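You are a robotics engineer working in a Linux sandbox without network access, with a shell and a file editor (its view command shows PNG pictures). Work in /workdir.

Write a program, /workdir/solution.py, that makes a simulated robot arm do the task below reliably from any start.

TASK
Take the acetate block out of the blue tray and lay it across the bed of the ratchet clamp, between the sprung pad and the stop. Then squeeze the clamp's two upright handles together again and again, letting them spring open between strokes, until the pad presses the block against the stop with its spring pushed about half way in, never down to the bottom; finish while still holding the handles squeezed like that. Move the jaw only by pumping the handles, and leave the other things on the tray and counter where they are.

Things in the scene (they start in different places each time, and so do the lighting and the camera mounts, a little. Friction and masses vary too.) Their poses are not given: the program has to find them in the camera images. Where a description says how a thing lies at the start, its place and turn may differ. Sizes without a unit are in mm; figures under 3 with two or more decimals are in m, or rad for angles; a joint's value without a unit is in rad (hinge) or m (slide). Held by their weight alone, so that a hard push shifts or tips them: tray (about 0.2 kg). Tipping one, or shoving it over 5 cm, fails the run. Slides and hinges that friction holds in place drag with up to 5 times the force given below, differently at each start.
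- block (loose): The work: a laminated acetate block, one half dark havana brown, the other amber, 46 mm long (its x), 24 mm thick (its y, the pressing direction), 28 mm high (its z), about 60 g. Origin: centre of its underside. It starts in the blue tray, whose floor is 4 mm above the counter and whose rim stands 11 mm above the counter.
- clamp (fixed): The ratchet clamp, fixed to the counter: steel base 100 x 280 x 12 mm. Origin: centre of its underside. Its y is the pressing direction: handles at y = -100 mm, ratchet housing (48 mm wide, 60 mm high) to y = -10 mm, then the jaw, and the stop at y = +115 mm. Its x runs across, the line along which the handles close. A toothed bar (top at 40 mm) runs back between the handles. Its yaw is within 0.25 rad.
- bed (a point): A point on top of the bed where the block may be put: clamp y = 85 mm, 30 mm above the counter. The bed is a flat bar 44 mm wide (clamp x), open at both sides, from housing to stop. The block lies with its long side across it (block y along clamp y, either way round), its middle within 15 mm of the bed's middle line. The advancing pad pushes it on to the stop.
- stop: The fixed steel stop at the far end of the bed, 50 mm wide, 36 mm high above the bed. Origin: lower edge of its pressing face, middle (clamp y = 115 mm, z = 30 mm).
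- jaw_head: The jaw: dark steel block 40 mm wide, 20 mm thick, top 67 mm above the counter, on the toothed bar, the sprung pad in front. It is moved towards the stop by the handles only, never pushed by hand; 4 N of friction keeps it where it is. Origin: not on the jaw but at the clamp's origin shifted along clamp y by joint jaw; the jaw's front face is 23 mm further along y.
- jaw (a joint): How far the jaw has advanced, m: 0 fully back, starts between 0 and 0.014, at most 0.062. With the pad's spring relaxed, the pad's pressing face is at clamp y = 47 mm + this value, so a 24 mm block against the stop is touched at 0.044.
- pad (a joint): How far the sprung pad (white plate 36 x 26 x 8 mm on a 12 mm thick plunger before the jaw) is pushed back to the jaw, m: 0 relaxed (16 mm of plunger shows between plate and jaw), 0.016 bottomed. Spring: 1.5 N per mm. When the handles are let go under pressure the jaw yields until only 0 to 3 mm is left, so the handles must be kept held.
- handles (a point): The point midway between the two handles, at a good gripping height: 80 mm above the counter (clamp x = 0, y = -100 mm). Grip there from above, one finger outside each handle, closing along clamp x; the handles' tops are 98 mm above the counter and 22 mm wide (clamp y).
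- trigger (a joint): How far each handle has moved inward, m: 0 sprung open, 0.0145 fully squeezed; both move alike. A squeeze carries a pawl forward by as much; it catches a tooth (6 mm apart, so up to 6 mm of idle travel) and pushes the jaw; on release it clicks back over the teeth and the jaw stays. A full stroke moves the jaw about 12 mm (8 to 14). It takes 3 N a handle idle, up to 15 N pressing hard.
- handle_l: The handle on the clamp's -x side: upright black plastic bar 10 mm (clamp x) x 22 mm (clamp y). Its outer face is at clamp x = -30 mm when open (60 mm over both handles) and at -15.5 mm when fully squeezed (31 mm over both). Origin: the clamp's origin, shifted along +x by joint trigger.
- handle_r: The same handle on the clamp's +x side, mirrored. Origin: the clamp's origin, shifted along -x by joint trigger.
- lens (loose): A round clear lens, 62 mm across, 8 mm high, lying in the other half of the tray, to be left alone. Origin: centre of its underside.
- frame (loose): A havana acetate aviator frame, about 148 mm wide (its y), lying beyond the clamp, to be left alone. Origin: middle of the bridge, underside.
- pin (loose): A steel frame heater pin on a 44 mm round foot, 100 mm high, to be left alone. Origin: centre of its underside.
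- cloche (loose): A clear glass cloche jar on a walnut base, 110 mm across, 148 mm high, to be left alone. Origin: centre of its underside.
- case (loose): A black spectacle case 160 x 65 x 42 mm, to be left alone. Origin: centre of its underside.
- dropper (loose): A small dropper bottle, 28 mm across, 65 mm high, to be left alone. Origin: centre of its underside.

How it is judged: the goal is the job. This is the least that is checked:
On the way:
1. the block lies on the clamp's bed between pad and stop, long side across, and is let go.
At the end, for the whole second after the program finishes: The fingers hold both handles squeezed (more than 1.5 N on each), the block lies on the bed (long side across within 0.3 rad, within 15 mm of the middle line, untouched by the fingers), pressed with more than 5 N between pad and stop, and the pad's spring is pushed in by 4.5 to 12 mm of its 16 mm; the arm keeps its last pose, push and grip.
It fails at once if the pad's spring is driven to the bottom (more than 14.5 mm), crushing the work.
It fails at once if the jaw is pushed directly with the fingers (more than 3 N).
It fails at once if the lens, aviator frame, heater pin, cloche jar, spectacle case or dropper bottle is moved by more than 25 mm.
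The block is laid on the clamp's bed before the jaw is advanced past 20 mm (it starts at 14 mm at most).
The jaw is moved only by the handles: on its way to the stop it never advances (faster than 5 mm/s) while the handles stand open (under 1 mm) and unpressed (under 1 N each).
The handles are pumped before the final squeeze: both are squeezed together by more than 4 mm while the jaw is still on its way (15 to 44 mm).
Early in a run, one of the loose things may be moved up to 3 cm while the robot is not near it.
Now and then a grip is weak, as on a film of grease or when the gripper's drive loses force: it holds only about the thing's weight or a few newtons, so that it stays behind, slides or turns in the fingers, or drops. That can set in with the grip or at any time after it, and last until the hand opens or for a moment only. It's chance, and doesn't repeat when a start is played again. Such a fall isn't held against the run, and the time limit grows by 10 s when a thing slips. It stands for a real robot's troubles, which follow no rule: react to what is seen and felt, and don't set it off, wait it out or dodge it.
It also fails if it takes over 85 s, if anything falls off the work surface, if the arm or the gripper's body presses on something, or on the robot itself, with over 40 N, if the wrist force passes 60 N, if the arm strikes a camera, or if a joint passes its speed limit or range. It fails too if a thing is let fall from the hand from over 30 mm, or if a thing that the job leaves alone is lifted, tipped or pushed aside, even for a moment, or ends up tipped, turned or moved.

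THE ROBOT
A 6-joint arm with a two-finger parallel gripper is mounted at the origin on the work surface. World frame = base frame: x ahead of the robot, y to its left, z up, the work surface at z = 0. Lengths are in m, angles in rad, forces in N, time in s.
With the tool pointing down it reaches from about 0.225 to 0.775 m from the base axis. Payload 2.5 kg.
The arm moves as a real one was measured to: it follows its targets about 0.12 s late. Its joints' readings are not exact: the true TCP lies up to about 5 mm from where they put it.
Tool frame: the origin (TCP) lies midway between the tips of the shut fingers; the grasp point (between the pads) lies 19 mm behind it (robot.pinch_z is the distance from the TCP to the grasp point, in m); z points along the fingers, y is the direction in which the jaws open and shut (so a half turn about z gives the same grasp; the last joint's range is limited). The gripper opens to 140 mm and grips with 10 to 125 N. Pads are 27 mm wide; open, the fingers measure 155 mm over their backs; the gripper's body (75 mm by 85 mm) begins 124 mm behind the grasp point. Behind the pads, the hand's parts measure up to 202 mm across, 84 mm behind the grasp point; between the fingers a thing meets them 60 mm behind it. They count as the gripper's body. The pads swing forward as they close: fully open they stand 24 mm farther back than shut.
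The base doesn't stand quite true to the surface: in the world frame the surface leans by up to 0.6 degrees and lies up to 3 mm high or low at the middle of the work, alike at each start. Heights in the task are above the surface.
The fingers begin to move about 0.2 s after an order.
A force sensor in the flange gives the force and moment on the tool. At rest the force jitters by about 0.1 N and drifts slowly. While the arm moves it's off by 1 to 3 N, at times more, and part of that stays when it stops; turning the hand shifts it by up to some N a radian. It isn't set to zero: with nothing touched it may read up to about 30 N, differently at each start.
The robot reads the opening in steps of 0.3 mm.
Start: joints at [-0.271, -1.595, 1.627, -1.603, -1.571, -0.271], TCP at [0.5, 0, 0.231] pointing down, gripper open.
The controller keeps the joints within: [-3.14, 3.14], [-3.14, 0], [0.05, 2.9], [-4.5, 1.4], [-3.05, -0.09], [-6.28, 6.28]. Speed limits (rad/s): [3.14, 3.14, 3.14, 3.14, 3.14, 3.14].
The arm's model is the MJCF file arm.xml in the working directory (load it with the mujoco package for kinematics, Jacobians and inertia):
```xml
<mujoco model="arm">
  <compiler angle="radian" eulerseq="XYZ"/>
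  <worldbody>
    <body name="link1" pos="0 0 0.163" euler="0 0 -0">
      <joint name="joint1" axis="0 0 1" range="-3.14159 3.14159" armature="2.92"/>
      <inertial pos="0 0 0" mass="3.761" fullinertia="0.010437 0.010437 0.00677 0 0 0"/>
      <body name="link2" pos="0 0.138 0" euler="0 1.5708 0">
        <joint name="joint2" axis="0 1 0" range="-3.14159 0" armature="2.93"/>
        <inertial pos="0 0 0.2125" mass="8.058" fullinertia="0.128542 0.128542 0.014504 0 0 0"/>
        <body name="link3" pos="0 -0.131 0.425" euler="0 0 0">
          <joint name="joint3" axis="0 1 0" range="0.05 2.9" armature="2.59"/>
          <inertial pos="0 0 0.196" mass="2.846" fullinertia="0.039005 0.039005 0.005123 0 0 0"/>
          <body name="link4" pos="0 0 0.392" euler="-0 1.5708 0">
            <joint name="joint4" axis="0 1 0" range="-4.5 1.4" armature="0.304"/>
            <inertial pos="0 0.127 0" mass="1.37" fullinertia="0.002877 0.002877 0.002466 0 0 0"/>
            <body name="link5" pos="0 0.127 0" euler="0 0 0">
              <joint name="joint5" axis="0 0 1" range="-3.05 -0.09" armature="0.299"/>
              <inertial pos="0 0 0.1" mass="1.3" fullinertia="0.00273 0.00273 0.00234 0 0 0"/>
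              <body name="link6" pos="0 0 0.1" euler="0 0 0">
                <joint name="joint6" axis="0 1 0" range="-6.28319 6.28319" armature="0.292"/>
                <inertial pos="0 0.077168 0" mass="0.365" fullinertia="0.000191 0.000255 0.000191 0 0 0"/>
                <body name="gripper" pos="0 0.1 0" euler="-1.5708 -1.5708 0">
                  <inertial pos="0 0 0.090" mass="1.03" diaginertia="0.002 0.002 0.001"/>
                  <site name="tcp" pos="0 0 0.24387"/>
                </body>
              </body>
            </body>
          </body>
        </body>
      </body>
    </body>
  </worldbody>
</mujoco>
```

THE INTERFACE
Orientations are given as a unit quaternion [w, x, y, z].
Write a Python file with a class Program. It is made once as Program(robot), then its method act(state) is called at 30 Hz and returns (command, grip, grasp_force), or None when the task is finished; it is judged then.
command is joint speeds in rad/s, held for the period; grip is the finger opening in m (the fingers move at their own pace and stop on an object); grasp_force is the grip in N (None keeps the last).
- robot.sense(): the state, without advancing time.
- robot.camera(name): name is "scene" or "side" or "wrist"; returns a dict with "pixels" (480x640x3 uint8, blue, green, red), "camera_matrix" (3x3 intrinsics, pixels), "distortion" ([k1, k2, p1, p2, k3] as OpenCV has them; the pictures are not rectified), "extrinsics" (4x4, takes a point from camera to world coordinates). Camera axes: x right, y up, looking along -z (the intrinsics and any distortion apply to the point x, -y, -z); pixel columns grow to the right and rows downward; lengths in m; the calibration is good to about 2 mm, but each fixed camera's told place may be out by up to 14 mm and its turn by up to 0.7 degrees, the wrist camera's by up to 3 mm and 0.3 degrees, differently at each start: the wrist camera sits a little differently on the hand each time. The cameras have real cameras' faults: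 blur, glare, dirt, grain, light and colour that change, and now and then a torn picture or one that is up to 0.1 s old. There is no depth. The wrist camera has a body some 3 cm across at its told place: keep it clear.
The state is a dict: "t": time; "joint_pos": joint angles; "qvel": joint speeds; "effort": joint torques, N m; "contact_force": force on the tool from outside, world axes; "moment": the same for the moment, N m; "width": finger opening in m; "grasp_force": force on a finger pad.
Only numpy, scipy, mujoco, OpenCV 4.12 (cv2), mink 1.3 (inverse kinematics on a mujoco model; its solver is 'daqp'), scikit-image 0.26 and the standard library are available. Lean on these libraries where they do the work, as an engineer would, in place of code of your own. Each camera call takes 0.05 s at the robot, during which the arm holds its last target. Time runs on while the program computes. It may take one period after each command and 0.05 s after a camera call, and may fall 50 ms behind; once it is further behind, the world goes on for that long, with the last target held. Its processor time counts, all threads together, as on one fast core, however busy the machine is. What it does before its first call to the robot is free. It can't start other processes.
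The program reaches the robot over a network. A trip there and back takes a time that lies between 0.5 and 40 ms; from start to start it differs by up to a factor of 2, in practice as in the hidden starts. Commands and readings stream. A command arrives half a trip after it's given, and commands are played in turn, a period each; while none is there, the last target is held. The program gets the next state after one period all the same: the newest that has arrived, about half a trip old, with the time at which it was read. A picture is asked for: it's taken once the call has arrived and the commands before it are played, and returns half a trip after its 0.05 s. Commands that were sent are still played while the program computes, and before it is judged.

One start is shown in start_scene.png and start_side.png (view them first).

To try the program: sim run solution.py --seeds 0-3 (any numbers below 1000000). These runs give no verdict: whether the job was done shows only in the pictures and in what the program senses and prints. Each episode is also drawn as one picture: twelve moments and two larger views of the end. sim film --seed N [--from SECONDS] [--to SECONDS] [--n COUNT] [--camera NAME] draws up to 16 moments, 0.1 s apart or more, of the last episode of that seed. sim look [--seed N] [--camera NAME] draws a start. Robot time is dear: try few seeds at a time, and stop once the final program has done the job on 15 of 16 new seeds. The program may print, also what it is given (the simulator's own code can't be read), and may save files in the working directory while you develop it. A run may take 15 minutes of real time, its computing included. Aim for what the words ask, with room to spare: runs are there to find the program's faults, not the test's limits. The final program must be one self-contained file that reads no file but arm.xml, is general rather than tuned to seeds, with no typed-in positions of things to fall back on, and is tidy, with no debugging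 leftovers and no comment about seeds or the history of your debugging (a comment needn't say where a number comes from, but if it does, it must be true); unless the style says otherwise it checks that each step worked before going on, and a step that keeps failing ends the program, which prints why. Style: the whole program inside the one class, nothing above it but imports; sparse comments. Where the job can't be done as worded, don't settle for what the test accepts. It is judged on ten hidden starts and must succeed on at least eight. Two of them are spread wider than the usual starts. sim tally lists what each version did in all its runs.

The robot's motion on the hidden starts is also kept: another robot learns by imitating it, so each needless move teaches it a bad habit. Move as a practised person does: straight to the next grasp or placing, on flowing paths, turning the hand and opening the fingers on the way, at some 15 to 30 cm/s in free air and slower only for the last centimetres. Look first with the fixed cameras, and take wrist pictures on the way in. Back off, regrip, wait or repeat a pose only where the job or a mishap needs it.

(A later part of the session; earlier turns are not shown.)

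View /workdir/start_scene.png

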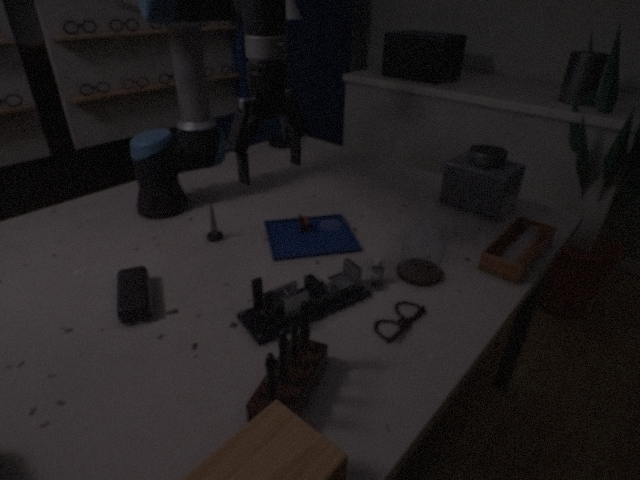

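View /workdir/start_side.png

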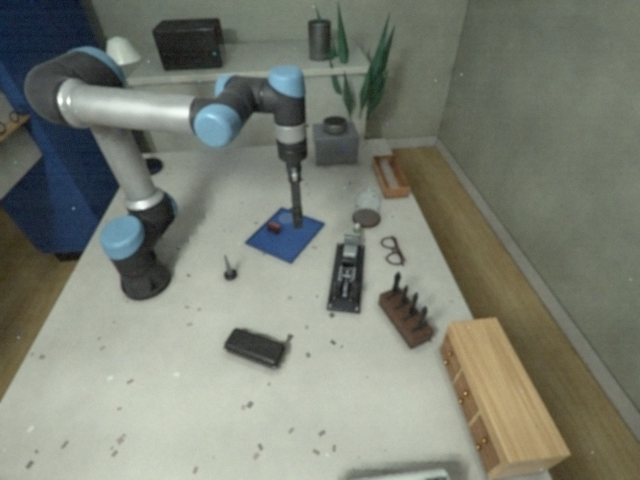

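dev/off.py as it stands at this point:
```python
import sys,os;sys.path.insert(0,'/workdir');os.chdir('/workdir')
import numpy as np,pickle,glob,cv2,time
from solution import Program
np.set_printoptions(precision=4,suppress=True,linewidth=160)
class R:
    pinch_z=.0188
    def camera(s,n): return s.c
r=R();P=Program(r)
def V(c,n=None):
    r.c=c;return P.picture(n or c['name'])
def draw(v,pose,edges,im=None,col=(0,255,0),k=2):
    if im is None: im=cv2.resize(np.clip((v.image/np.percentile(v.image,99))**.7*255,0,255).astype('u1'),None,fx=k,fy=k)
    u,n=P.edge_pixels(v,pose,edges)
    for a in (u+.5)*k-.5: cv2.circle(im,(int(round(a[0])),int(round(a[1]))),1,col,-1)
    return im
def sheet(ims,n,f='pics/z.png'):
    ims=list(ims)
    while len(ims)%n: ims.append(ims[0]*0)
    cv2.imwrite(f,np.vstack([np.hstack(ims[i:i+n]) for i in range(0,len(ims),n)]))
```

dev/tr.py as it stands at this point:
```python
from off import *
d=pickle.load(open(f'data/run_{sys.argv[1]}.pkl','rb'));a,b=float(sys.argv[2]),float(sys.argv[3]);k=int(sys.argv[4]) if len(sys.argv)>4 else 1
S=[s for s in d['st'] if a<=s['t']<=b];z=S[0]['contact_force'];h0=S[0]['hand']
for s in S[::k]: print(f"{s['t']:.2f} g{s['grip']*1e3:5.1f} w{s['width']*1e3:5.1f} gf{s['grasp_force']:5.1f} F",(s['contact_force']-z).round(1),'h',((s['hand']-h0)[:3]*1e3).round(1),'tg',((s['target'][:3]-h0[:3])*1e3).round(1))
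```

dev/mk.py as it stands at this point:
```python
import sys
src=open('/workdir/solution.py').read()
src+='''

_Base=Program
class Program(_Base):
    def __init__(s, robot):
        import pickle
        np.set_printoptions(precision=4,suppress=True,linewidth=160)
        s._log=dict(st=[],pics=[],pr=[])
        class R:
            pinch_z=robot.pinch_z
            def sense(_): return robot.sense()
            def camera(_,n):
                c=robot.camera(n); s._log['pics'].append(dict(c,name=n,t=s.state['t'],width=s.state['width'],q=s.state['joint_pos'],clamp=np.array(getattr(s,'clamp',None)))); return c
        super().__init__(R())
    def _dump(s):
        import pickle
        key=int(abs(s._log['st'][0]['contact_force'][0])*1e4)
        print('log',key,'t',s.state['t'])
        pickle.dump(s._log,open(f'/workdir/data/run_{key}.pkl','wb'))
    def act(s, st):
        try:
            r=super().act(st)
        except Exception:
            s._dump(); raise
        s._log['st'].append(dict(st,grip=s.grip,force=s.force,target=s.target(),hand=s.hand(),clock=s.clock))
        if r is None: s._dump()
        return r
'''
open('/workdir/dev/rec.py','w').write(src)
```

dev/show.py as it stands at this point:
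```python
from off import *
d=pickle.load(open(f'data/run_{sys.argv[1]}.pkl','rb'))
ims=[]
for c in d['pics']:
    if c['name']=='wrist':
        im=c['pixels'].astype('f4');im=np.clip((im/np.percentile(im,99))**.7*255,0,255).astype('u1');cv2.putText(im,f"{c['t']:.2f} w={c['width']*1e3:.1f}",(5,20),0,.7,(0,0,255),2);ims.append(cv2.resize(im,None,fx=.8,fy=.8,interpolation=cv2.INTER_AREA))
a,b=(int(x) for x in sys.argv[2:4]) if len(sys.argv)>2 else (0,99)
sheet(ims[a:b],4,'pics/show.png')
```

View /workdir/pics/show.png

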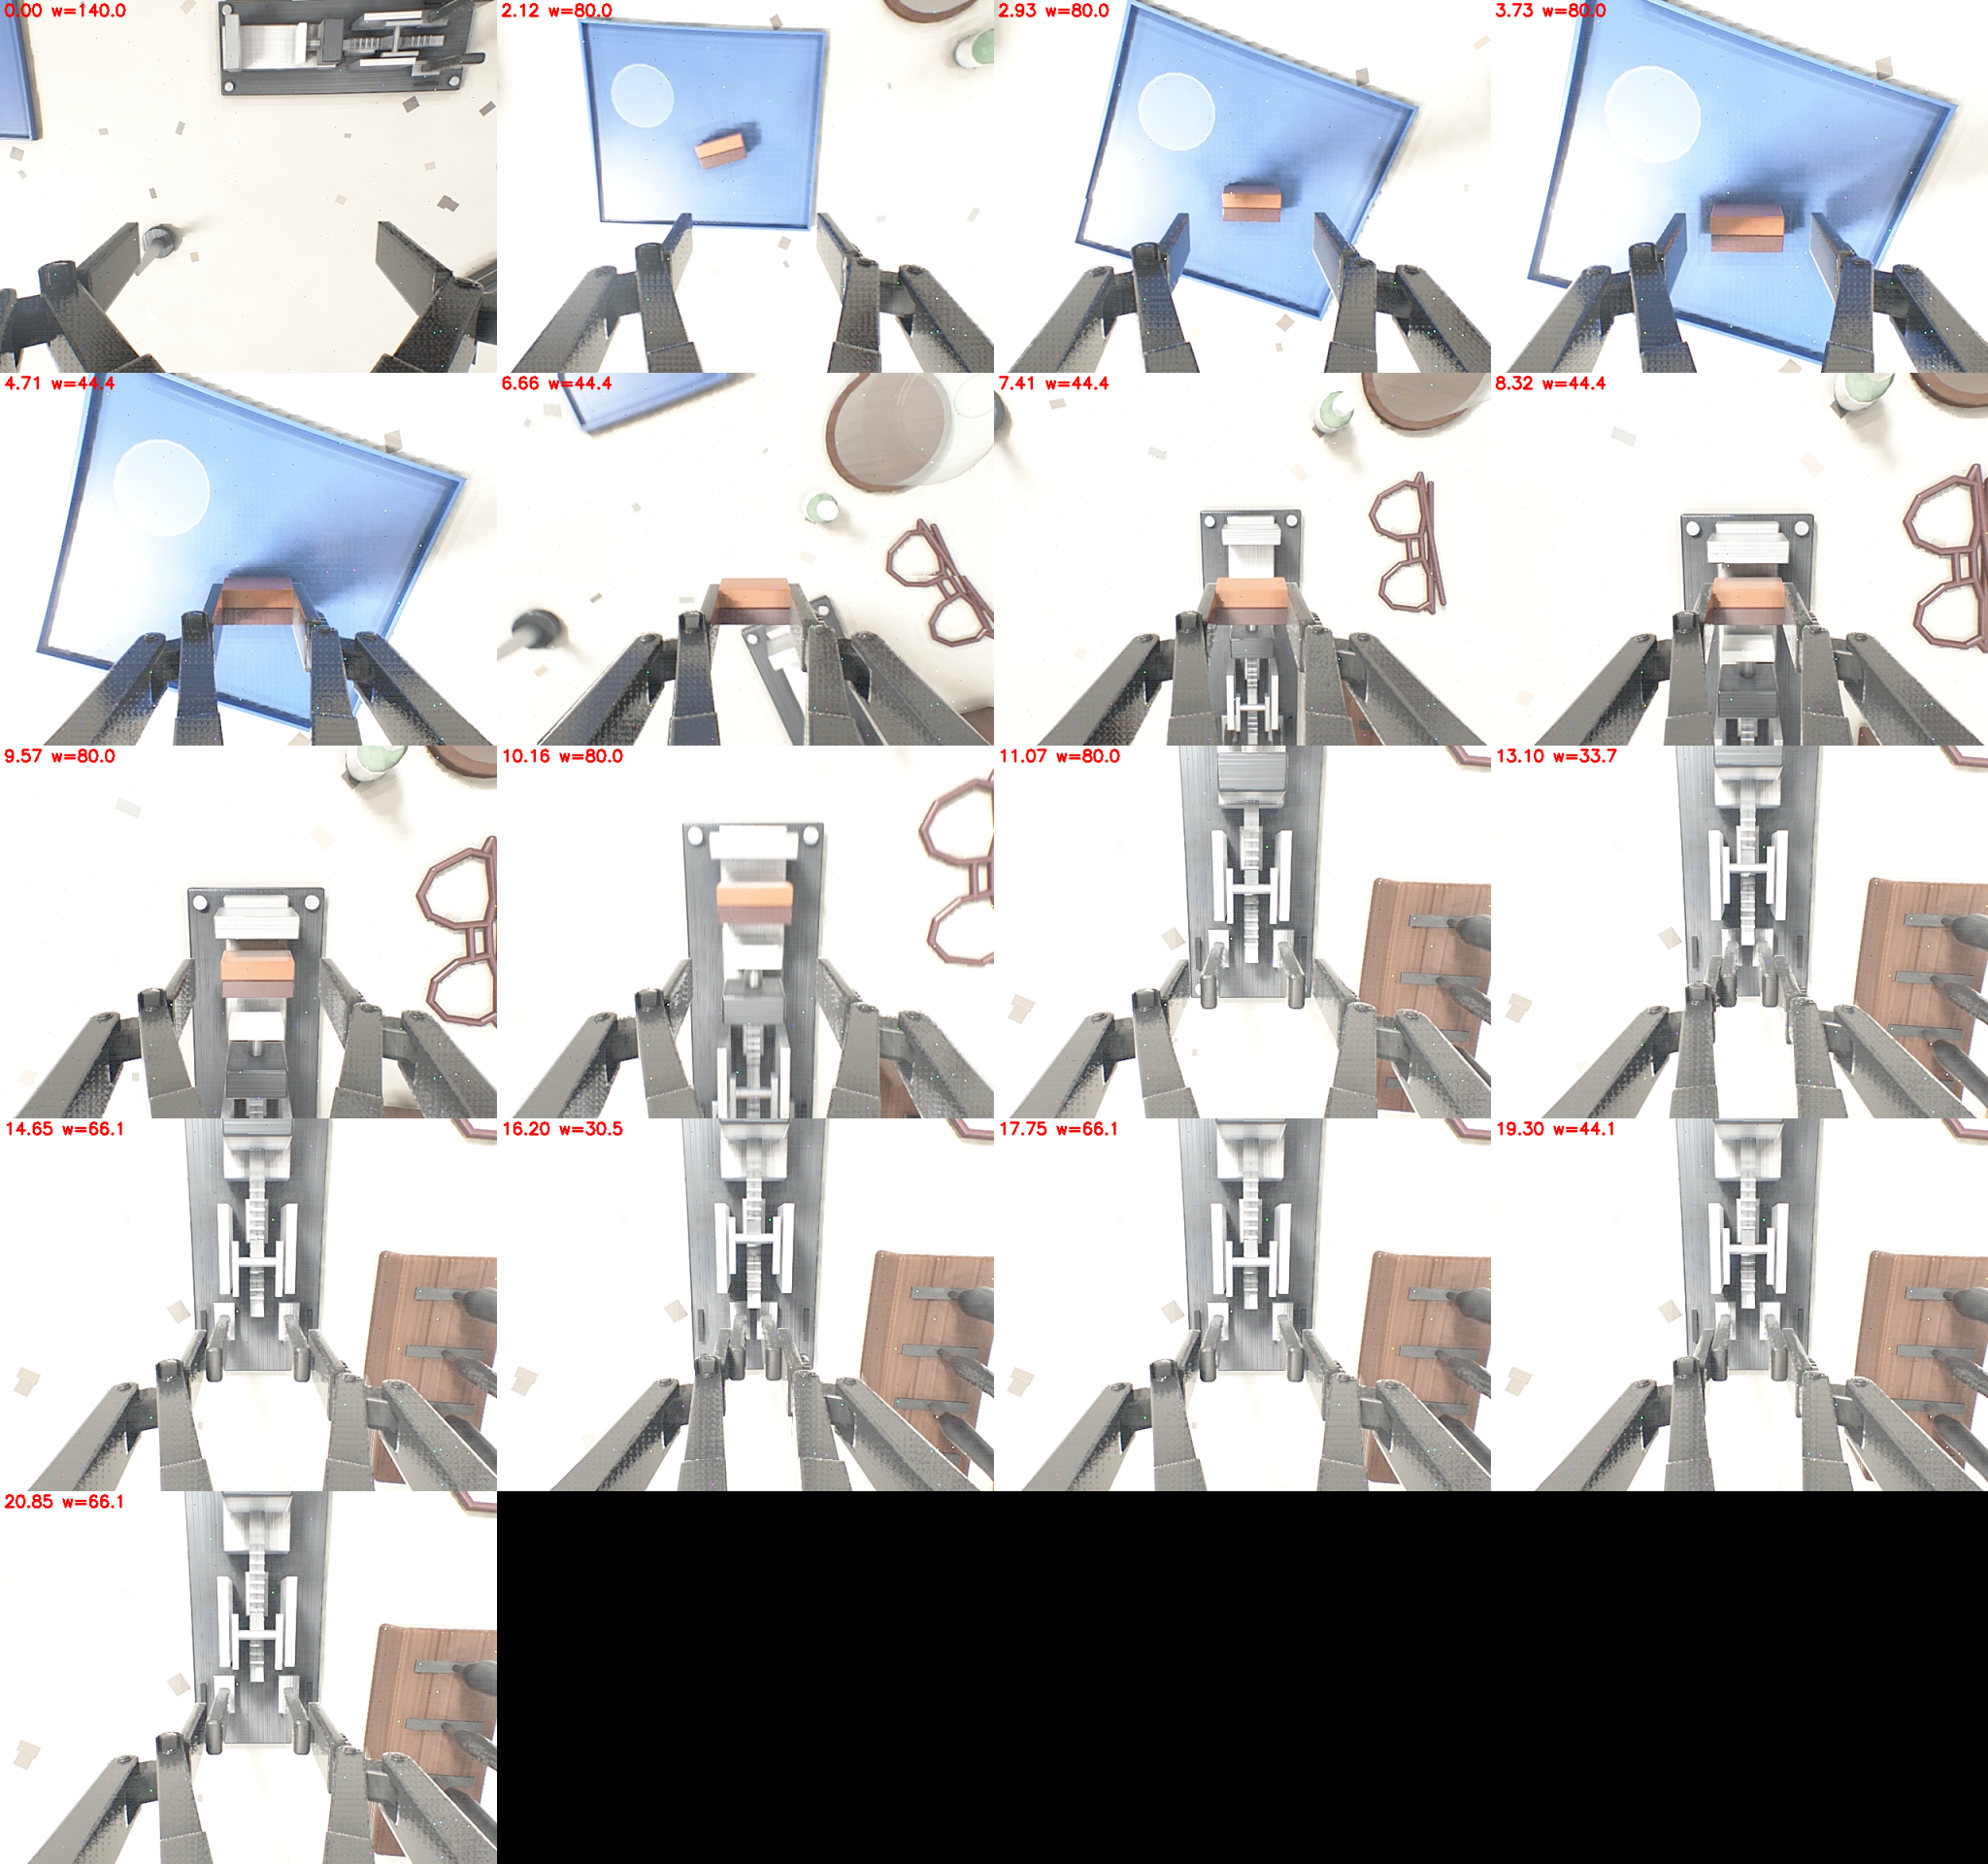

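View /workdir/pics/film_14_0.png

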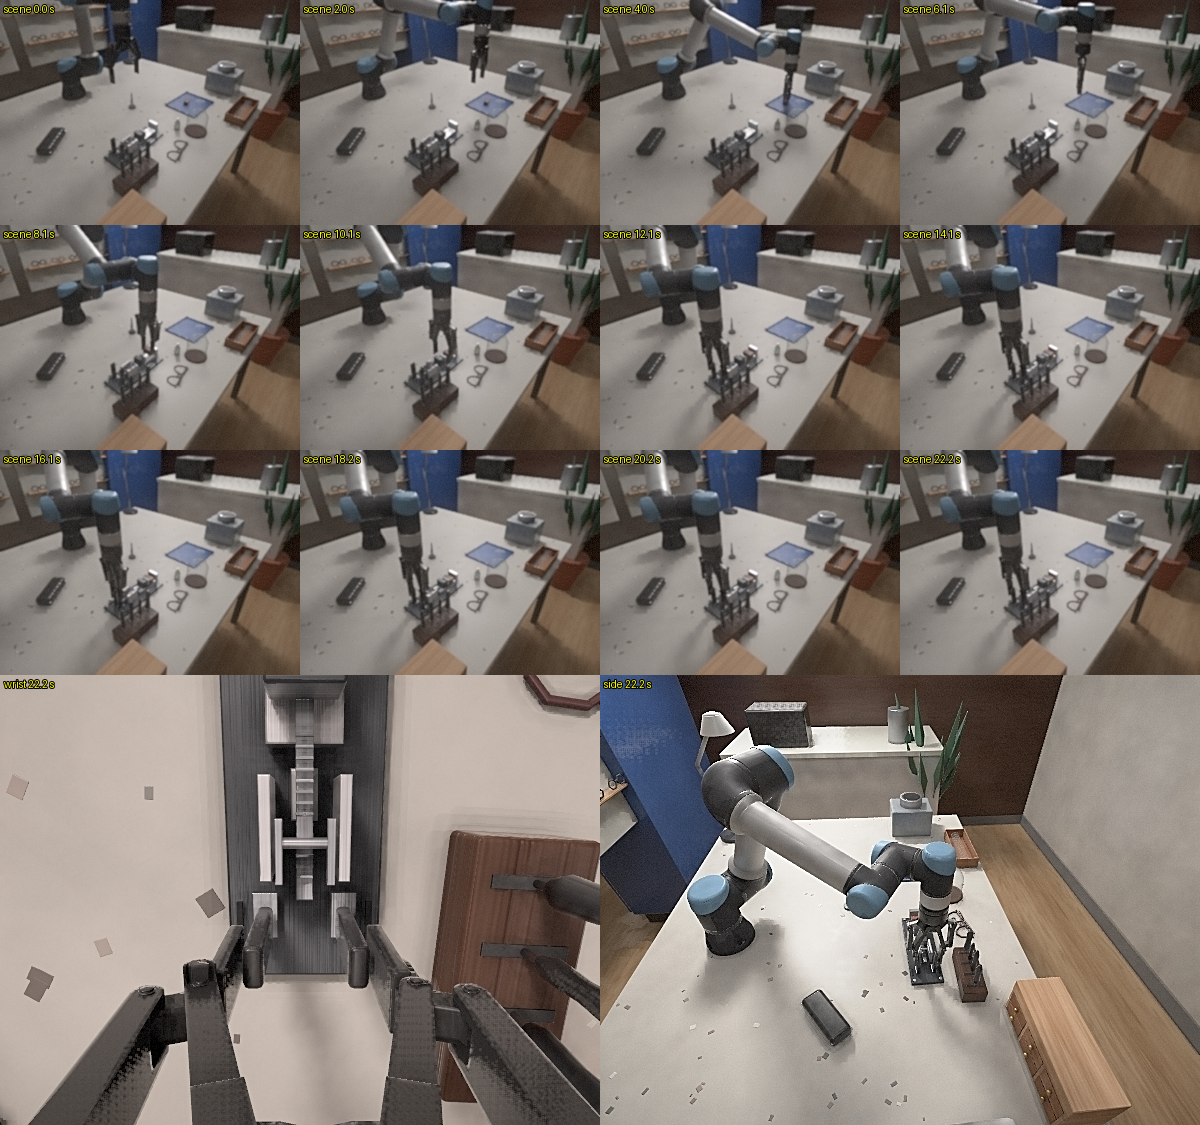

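```bash
cd /workdir; cat > dev/strip.py <<'E'
from off import *
def strip(v,pose,z=.04,y0=-.135,y1=.06,k=6):
    Y,X=np.meshgrid(np.arange(y0,y1,.001/k),np.arange(-.014,.014,.001/k))
    o=P.sample(v.image,P.project(v,P.world(pose,np.stack([X,Y,0*X+z],-1))));o=np.clip((o/np.percentile(o,99))**.7*255,0,255).astype('u1')
    for y in range(-130,60,10): x=int((y-y0*1e3)*k);cv2.line(o,(x,0),(x,12),(0,0,255));cv2.putText(o,str(y),(x-14,24),0,.4,(0,0,255))
    return o
if __name__=='__main__':
  cols=[]
  for key in sys.argv[1:]:
    d=pickle.load(open(f'data/run_{key}.pkl','rb'));o=[]
    for c in d['pics'][-7:]:
        v=V(c);p,q=P.fit_clamp(v,c['clamp'],.008);im=strip(v,p,y1=.02);cv2.putText(im,f"w={c['width']*1e3:.1f}",(5,160),0,.6,(0,255,0),2);o.append(im);print(p,q)
    cols.append(np.vstack(o))
  cv2.imwrite('pics/strip.png',np.hstack(cols))
E
python dev/strip.py 59708 14907; python dev/tr.py 14907 12 19.5 2 | awk '$0!~/gf  0.0/' | cut -c1-50; python dev/tr.py 14907 3.5 4.9 2;  python dev/tr.py 14907 8.0 9.6 2
```

View /workdir/pics/strip.png

```text
[ 0.6442 -0.1006 -0.      0.0066] 0.46881243110335663
[ 0.644  -0.1004 -0.0005  0.0069] 0.46360531127162324
[ 0.6442 -0.1004 -0.0003  0.0077] 0.45678010828347887
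[ 0.644  -0.1004 -0.0004  0.0075] 0.4684539101666437
[ 0.6441 -0.1005 -0.0004  0.0082] 0.4556123506594098
[ 0.6441 -0.1004 -0.0004  0.0079] 0.45749262152464826
[ 0.6442 -0.1005 -0.0003  0.0076] 0.45406079484419254
[ 0.6864 -0.0369 -0.0007 -0.0659] 0.5878703835326593
[ 0.6862 -0.0368 -0.001  -0.0663] 0.5733525528068766
[ 0.6864 -0.0368 -0.0008 -0.0659] 0.5515720817676317
[ 0.6862 -0.0367 -0.0011 -0.0662] 0.5840933614838049
[ 0.6864 -0.0368 -0.0008 -0.0668] 0.5580708304267822
[ 0.6863 -0.0368 -0.001  -0.0664] 0.5638150036006978
[ 0.6864 -0.0368 -0.0008 -0.0658] 0.5506704968851317
12.20 g 54.8 w 63.2 gf  0.3 F [0.3 0.5 0.3] h [ 0.
12.27 g 52.4 w 60.9 gf  3.7 F [ 7.3  0.1 -2.6] h [
12.33 g 50.0 w 58.6 gf  7.7 F [ 9.8 -1.  -0.8] h [
12.40 g 47.6 w 56.4 gf  8.1 F [ 6.3 -0.6  3.8] h [
12.47 g 45.2 w 54.1 gf  8.2 F [2.7 0.4 8. ] h [ 1.
12.53 g 42.8 w 51.5 gf  8.3 F [-0.4  0.9 11.1] h [
12.60 g 40.4 w 49.2 gf  8.3 F [-2.3  1.4 14.1] h [
12.67 g 38.0 w 47.0 gf  8.4 F [-3.4  2.1 16.2] h [
12.73 g 35.6 w 44.4 gf  8.5 F [-3.7  1.9 17.3] h [
12.80 g 33.2 w 42.1 gf  8.6 F [-3.5  2.  17.9] h [
12.87 g 30.8 w 39.9 gf  8.7 F [-3.2  1.9 18.5] h [
12.93 g 30.0 w 37.3 gf  8.8 F [-2.7  1.9 19.1] h [
13.00 g 30.0 w 35.0 gf  8.9 F [-2.1  1.4 19.9] h [
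13.12 g 35.0 w 30.8 gf  9.6 F [-1.9  2.3 21.1] h [
13.18 g 40.0 w 30.5 gf 11.3 F [-1.5  1.9 20.9] h [
13.25 g 45.0 w 30.5 gf 11.3 F [-1.   1.8 20.8] h [
13.32 g 50.0 w 32.4 gf  3.7 F [4.1 0.5 8.6] h [ 1.
13.38 g 55.0 w 37.3 gf  3.0 F [ 4.2 -0.3  6.2] h [
13.45 g 60.0 w 42.1 gf  2.8 F [ 4.3 -0.9  4.2] h [
13.52 g 65.0 w 47.3 gf  3.0 F [ 4.9 -0.1  1.8] h [
13.58 g 66.0 w 52.2 gf  2.4 F [ 3.5 -0.8 -0.6] h [
13.65 g 66.0 w 57.3 gf  2.4 F [ 4.6 -0.3 -2.5] h [
14.97 g 52.8 w 61.2 gf  1.3 F [ 1.8  0.5 -0.4] h [
15.03 g 50.4 w 59.0 gf  2.1 F [ 4.2 -0.2  0.4] h [
15.10 g 48.0 w 56.7 gf  2.6 F [ 3.9 -0.6  2.6] h [
15.17 g 45.6 w 54.1 gf  2.2 F [1.3 0.2 5. ] h [ 1.
15.23 g 43.2 w 51.8 gf  2.2 F [0.5 0.6 5.4] h [ 1.
15.30 g 40.8 w 49.6 gf  2.3 F [-0.1  0.6  5. ] h [
15.37 g 38.4 w 47.0 gf  2.4 F [0.1 0.1 5.7] h [ 1.
15.43 g 36.0 w 44.7 gf  2.5 F [-0.   0.3  6.3] h [
15.50 g 33.6 w 42.4 gf  8.8 F [-2.   0.2  8.8] h [
15.57 g 31.2 w 40.2 gf  8.7 F [-2.8  0.4 10.9] h [
15.63 g 30.0 w 37.6 gf  8.8 F [-3.2  0.3 12. ] h [
15.70 g 30.0 w 35.3 gf  8.8 F [-3.2  0.1 13.1] h [
15.77 g 30.0 w 33.0 gf  8.9 F [-2.7  0.8 14.1] h [
15.83 g 30.0 w 30.5 gf  9.9 F [-3.   0.5 15.2] h [
15.90 g 30.0 w 30.5 gf 11.2 F [-1.8  0.6 13.9] h [
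15.97 g 30.0 w 30.5 gf 11.2 F [-1.3  0.7 13.5] h [
16.03 g 30.0 w 30.5 gf 11.1 F [-1.2  0.3 13. ] h [
16.10 g 30.0 w 30.5 gf 11.1 F [-0.1  0.3 13.2] h [
16.22 g 35.0 w 30.5 gf 11.1 F [ 0.1 -0.1 13. ] h [
16.28 g 40.0 w 30.5 gf 11.1 F [ 0.1 -0.  12.6] h [
16.35 g 45.0 w 30.5 gf 11.1 F [ 0.   0.1 12.9] h [
16.42 g 50.0 w 32.4 gf  4.0 F [ 2.3 -0.   8.1] h [
16.48 g 55.0 w 37.3 gf  2.8 F [ 3.3 -1.2  5.2] h [
16.55 g 60.0 w 42.1 gf  2.7 F [ 3.2 -0.4  2.7] h [
16.62 g 65.0 w 47.3 gf  2.9 F [ 4.3 -0.2  0.6] h [
16.68 g 66.0 w 52.2 gf  2.4 F [ 3.3 -0.5 -0.9] h [
16.75 g 66.0 w 57.3 gf  2.4 F [ 3.2 -0.  -2.2] h [
18.07 g 52.8 w 61.2 gf  1.9 F [ 3.2  0.7 -0.9] h [
18.13 g 50.4 w 59.0 gf  2.1 F [3.6 0.2 1.1] h [ 1.
18.20 g 48.0 w 56.7 gf  2.2 F [ 4.2 -0.1  3. ] h [
18.27 g 45.6 w 54.1 gf  2.5 F [ 3.8 -0.   4.8] h [
18.33 g 44.0 w 51.8 gf  2.2 F [2.  0.2 5.5] h [ 1.
18.40 g 44.0 w 49.6 gf  2.3 F [1.6 0.3 5.9] h [ 1.
18.47 g 44.0 w 47.0 gf  2.4 F [0.4 0.  6.6] h [ 1.
18.53 g 44.0 w 44.7 gf  2.7 F [0.  0.4 7.1] h [ 1.
18.60 g 44.0 w 44.1 gf  4.0 F [-1.   0.4  7.8] h [
18.67 g 44.0 w 44.1 gf  4.0 F [-0.7  0.1  7.6] h [
18.73 g 44.0 w 44.1 gf  4.0 F [-0.3 -0.1  7.6] h [
18.80 g 44.0 w 44.1 gf  4.0 F [-0.4  0.   7.5] h [
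18.87 g 44.0 w 44.1 gf  4.0 F [-0.1 -0.1  7.7] h [
18.93 g 44.0 w 44.1 gf  4.0 F [-0.4  0.1  7.8] h [
19.00 g 44.0 w 44.1 gf  4.0 F [-0.1  0.   7.4] h [
19.07 g 44.0 w 44.1 gf  4.0 F [-0.   0.   7.7] h [
19.13 g 44.0 w 44.1 gf  4.0 F [0.1 0.1 7.6] h [ 1.
19.20 g 44.0 w 44.1 gf  4.0 F [-0.1 -0.   7.6] h [
19.32 g 49.0 w 44.1 gf  4.0 F [ 0.2 -0.   7.5] h [
19.38 g 54.0 w 44.1 gf  4.0 F [-0.3 -0.1  7.6] h [
19.45 g 59.0 w 44.1 gf  4.0 F [-0.1 -0.4  7.7] h [
3.52 g 80.0 w 80.0 gf  0.0 F [0. 0. 0.] h [0. 0. 0.] tg [ 0.2  0.1 -7.4]
3.59 g 80.0 w 80.0 gf  0.0 F [ 0.6 -0.1 -0.4] h [-0.1 -0.  -4.6] tg [ 0.2  0.1 -7.4]
3.66 g 80.0 w 80.0 gf  0.0 F [ 0.1 -0.7  0.2] h [-0.  -0.  -6.5] tg [ 0.2  0.1 -7.4]
3.77 g 30.0 w 80.0 gf  0.0 F [ 0.3 -0.2  0.7] h [ 0.1  0.1 -7.3] tg [ 0.2  0.1 -7.4]
3.84 g 30.0 w 80.0 gf  0.0 F [ 0.1 -0.2  0.7] h [ 0.1  0.1 -7.3] tg [ 0.2  0.1 -7.4]
3.91 g 30.0 w 80.0 gf  0.0 F [ 0.  -0.   0.9] h [ 0.2  0.1 -7.4] tg [ 0.2  0.1 -7.4]
3.98 g 30.0 w 74.2 gf  0.0 F [0.1 0.  0.6] h [ 0.2  0.1 -7.4] tg [ 0.2  0.1 -7.4]
4.04 g 30.0 w 57.7 gf  0.0 F [-0.1  0.1  0.6] h [ 0.2  0.1 -7.4] tg [ 0.2  0.1 -7.4]
4.11 g 30.0 w 44.4 gf 30.4 F [2.1 0.  3.7] h [ 0.4  0.2 -7.1] tg [ 0.2  0.1 -7.4]
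4.17 g 30.0 w 44.4 gf 30.7 F [ 0.5 -0.   3.4] h [ 0.4  0.2 -7.1] tg [ 0.2  0.1 -7.4]
4.24 g 30.0 w 44.4 gf 30.7 F [0.5 0.3 3.7] h [ 0.4  0.2 -7.1] tg [ 0.2  0.1 -7.4]
4.31 g 30.0 w 44.4 gf 30.7 F [ 0.5 -0.1  3.5] h [ 0.4  0.2 -7.1] tg [ 0.2  0.1 -7.4]
4.38 g 30.0 w 44.4 gf 30.7 F [0.6 0.2 3.5] h [ 0.4  0.2 -7.1] tg [ 0.2  0.1 -7.4]
4.44 g 30.0 w 44.4 gf 30.7 F [ 0.5 -0.   3.6] h [ 0.4  0.2 -7.1] tg [ 0.2  0.1 -7.4]
4.51 g 30.0 w 44.4 gf 30.7 F [0.5 0.  3.4] h [ 0.4  0.2 -7.1] tg [ 0.2  0.1 -7.4]
4.58 g 30.0 w 44.4 gf 30.7 F [0.8 0.1 3.5] h [ 0.4  0.2 -7.1] tg [ 0.2  0.1 -7.4]
4.64 g 30.0 w 44.4 gf 30.7 F [0.4 0.  3.6] h [ 0.4  0.2 -7.1] tg [ 0.2  0.1 -7.4]
4.76 g 30.0 w 44.4 gf 30.7 F [ 0.7 -0.   3.4] h [ 0.4  0.2 -7.1] tg [ 0.2  0.1 -6.9]
4.83 g 30.0 w 44.4 gf 30.5 F [0.8 0.3 1.4] h [ 0.4  0.2 -7. ] tg [ 0.2  0.1 -4.3]
4.89 g 30.0 w 44.4 gf 30.4 F [ 0.3 -0.3 -0.3] h [ 0.1  0.  -6.5] tg [0.2 0.1 1.8]
8.03 g 30.0 w 44.4 gf 30.4 F [0. 0. 0.] h [0. 0. 0.] tg [  0.   -0.  -19.6]
8.09 g 30.0 w 44.4 gf 30.4 F [ 0.4 -1.1 -0.2] h [ -0.2   0.  -10.2] tg [  0.   -0.  -22.5]
8.16 g 30.0 w 44.4 gf 30.4 F [ 1.7 -0.9 -0.9] h [ -0.3   0.  -17.3] tg [  0.  -0. -23.]
8.22 g 30.0 w 44.4 gf 30.4 F [ 0.3 -0.8 -0.5] h [ -0.3   0.  -21. ] tg [  0.  -0. -23.]
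8.29 g 30.0 w 44.4 gf 30.4 F [-0.2 -1.2  0.7] h [ -0.2   0.  -22.5] tg [  0.   -0.  -23.5]
8.41 g 30.0 w 44.4 gf 30.4 F [ 0.2 -1.2  0.7] h [ -0.   0. -23.] tg [  0.   -0.  -24.5]
8.47 g 30.0 w 44.4 gf 30.4 F [ 0.4 -1.4  0.5] h [  0.   -0.  -23.5] tg [  0.   -0.  -25.5]
8.54 g 30.0 w 44.4 gf 30.4 F [ 0.1 -1.1  0.4] h [  0.   -0.  -24.4] tg [  0.   -0.  -26.5]
8.61 g 30.0 w 44.4 gf 30.4 F [ 0.2 -0.8  0.6] h [ -0.    0.  -25.3] tg [  0.   -0.  -27.5]
8.68 g 30.0 w 44.4 gf 30.4 F [ 0.1 -1.4  0.5] h [ -0.    0.  -26.3] tg [  0.   -0.  -28.5]
8.74 g 30.0 w 44.4 gf 30.4 F [ 0.6 -1.3  0.4] h [ -0.    0.  -27.3] tg [  0.   -0.  -29.5]
8.81 g 30.0 w 44.4 gf 30.4 F [ 0.6 -0.8  0.7] h [ -0.    0.  -28.3] tg [  0.   -0.  -30.5]
8.88 g 80.0 w 44.4 gf 31.0 F [-1.5 -1.   8.6] h [  0.1   0.  -29.2] tg [  0.   -0.  -29.2]
8.94 g 80.0 w 44.4 gf 31.1 F [-1.8 -1.1  9.6] h [  0.4  -0.  -29.2] tg [  0.   -0.  -29.2]
9.01 g 80.0 w 44.4 gf 30.6 F [ 0.6 -1.3  2.9] h [  0.3  -0.  -29.1] tg [  0.   -0.  -29.2]
9.07 g 80.0 w 44.4 gf 30.6 F [ 0.5 -1.5  2.3] h [  0.2  -0.  -29. ] tg [  0.   -0.  -29.2]
9.14 g 80.0 w 58.3 gf  0.0 F [ 0.4 -1.3  1.5] h [  0.1  -0.  -29.2] tg [  0.   -0.  -29.2]
9.21 g 80.0 w 75.2 gf  0.0 F [ 0.  -1.6  1.6] h [  0.   -0.  -29.2] tg [  0.   -0.  -29.2]
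9.28 g 80.0 w 80.0 gf  0.0 F [ 0.3 -1.4  1.3] h [  0.   -0.  -29.2] tg [  0.   -0.  -29.2]
9.34 g 80.0 w 80.0 gf  0.0 F [ 0.1 -1.6  1.4] h [  0.   -0.  -29.2] tg [  0.   -0.  -29.2]
9.41 g 80.0 w 80.0 gf  0.0 F [ 0.4 -1.3  1.8] h [  0.   -0.  -29.2] tg [  0.   -0.  -29.2]
9.47 g 80.0 w 80.0 gf  0.0 F [ 0.4 -1.5  1.7] h [  0.   -0.  -29.2] tg [  0.   -0.  -29.2]
9.59 g 80.0 w 80.0 gf  0.0 F [ 0.4 -1.5  1.4] h [  0.   -0.  -29.2] tg [  0.   -0.3 -29.2]
```

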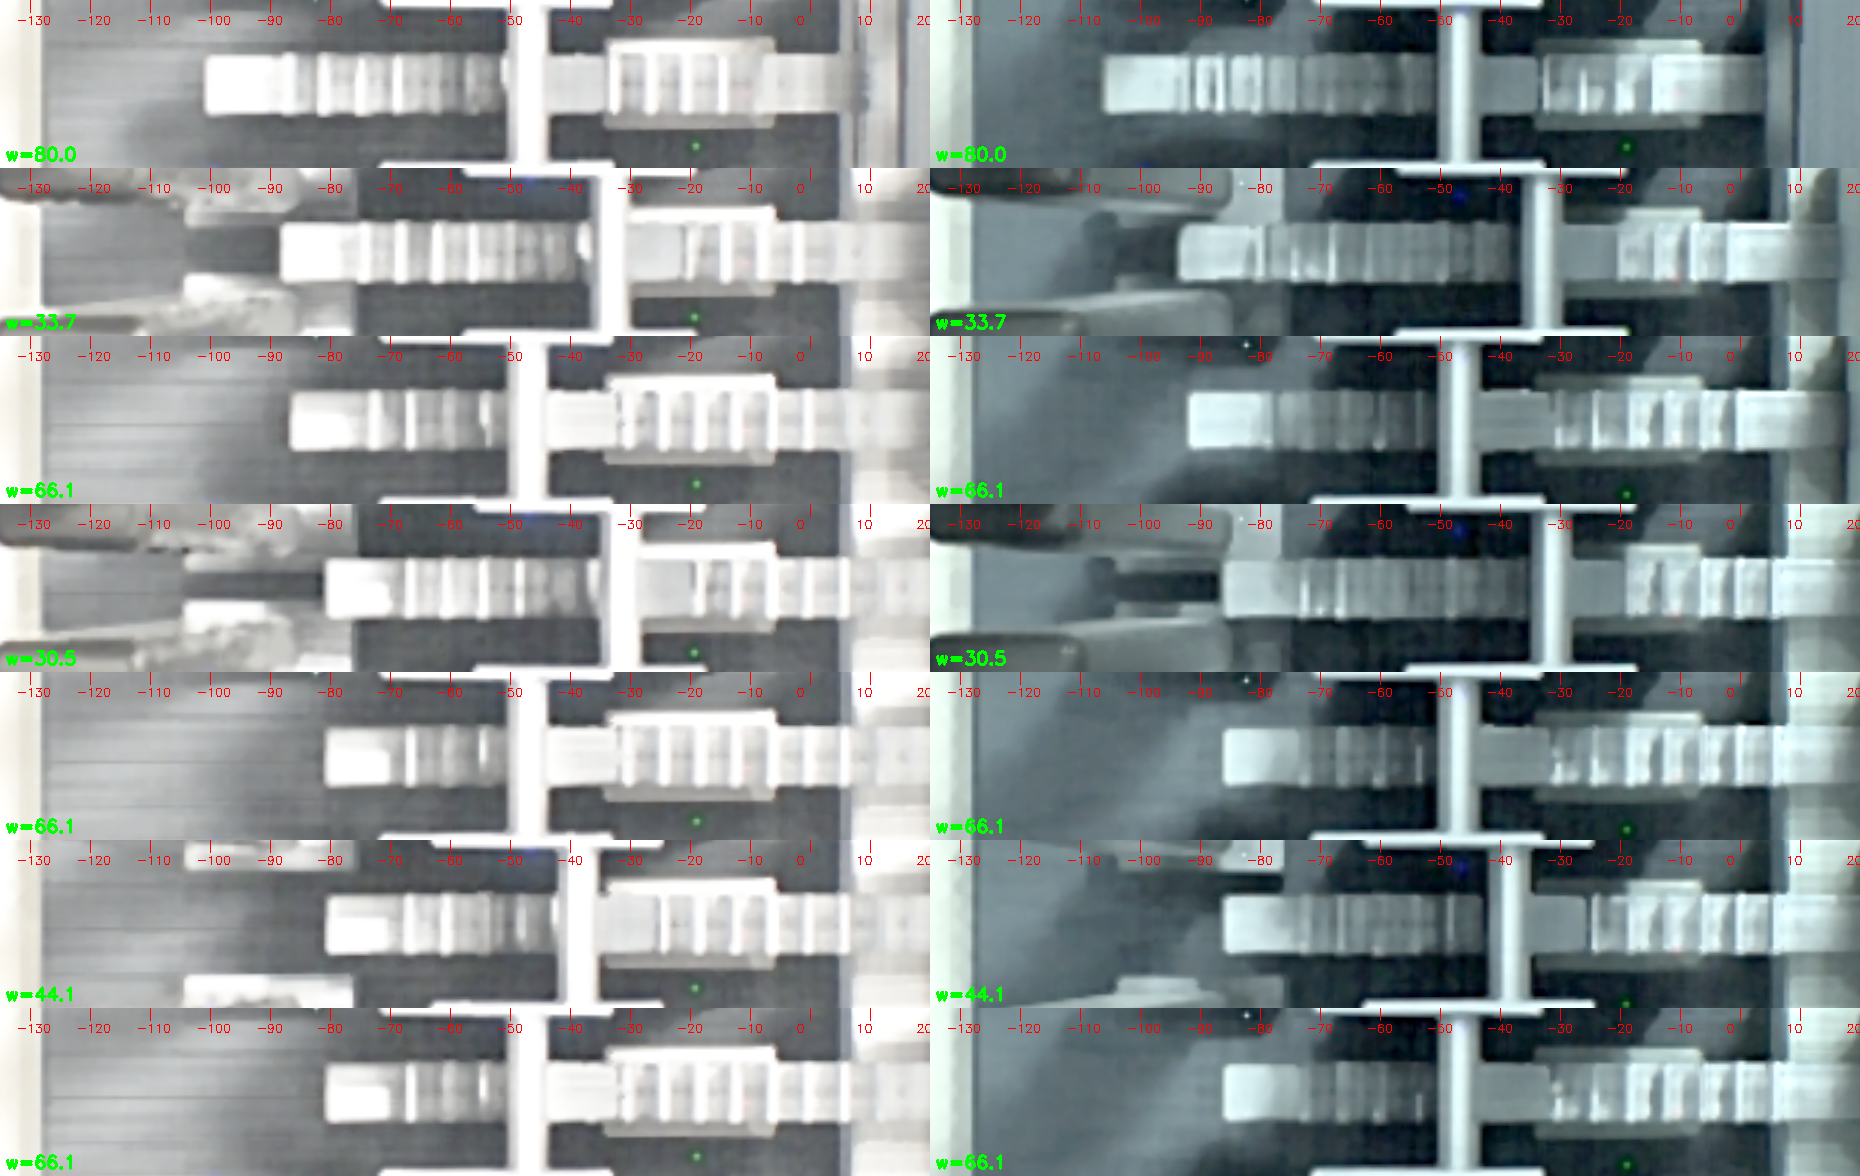

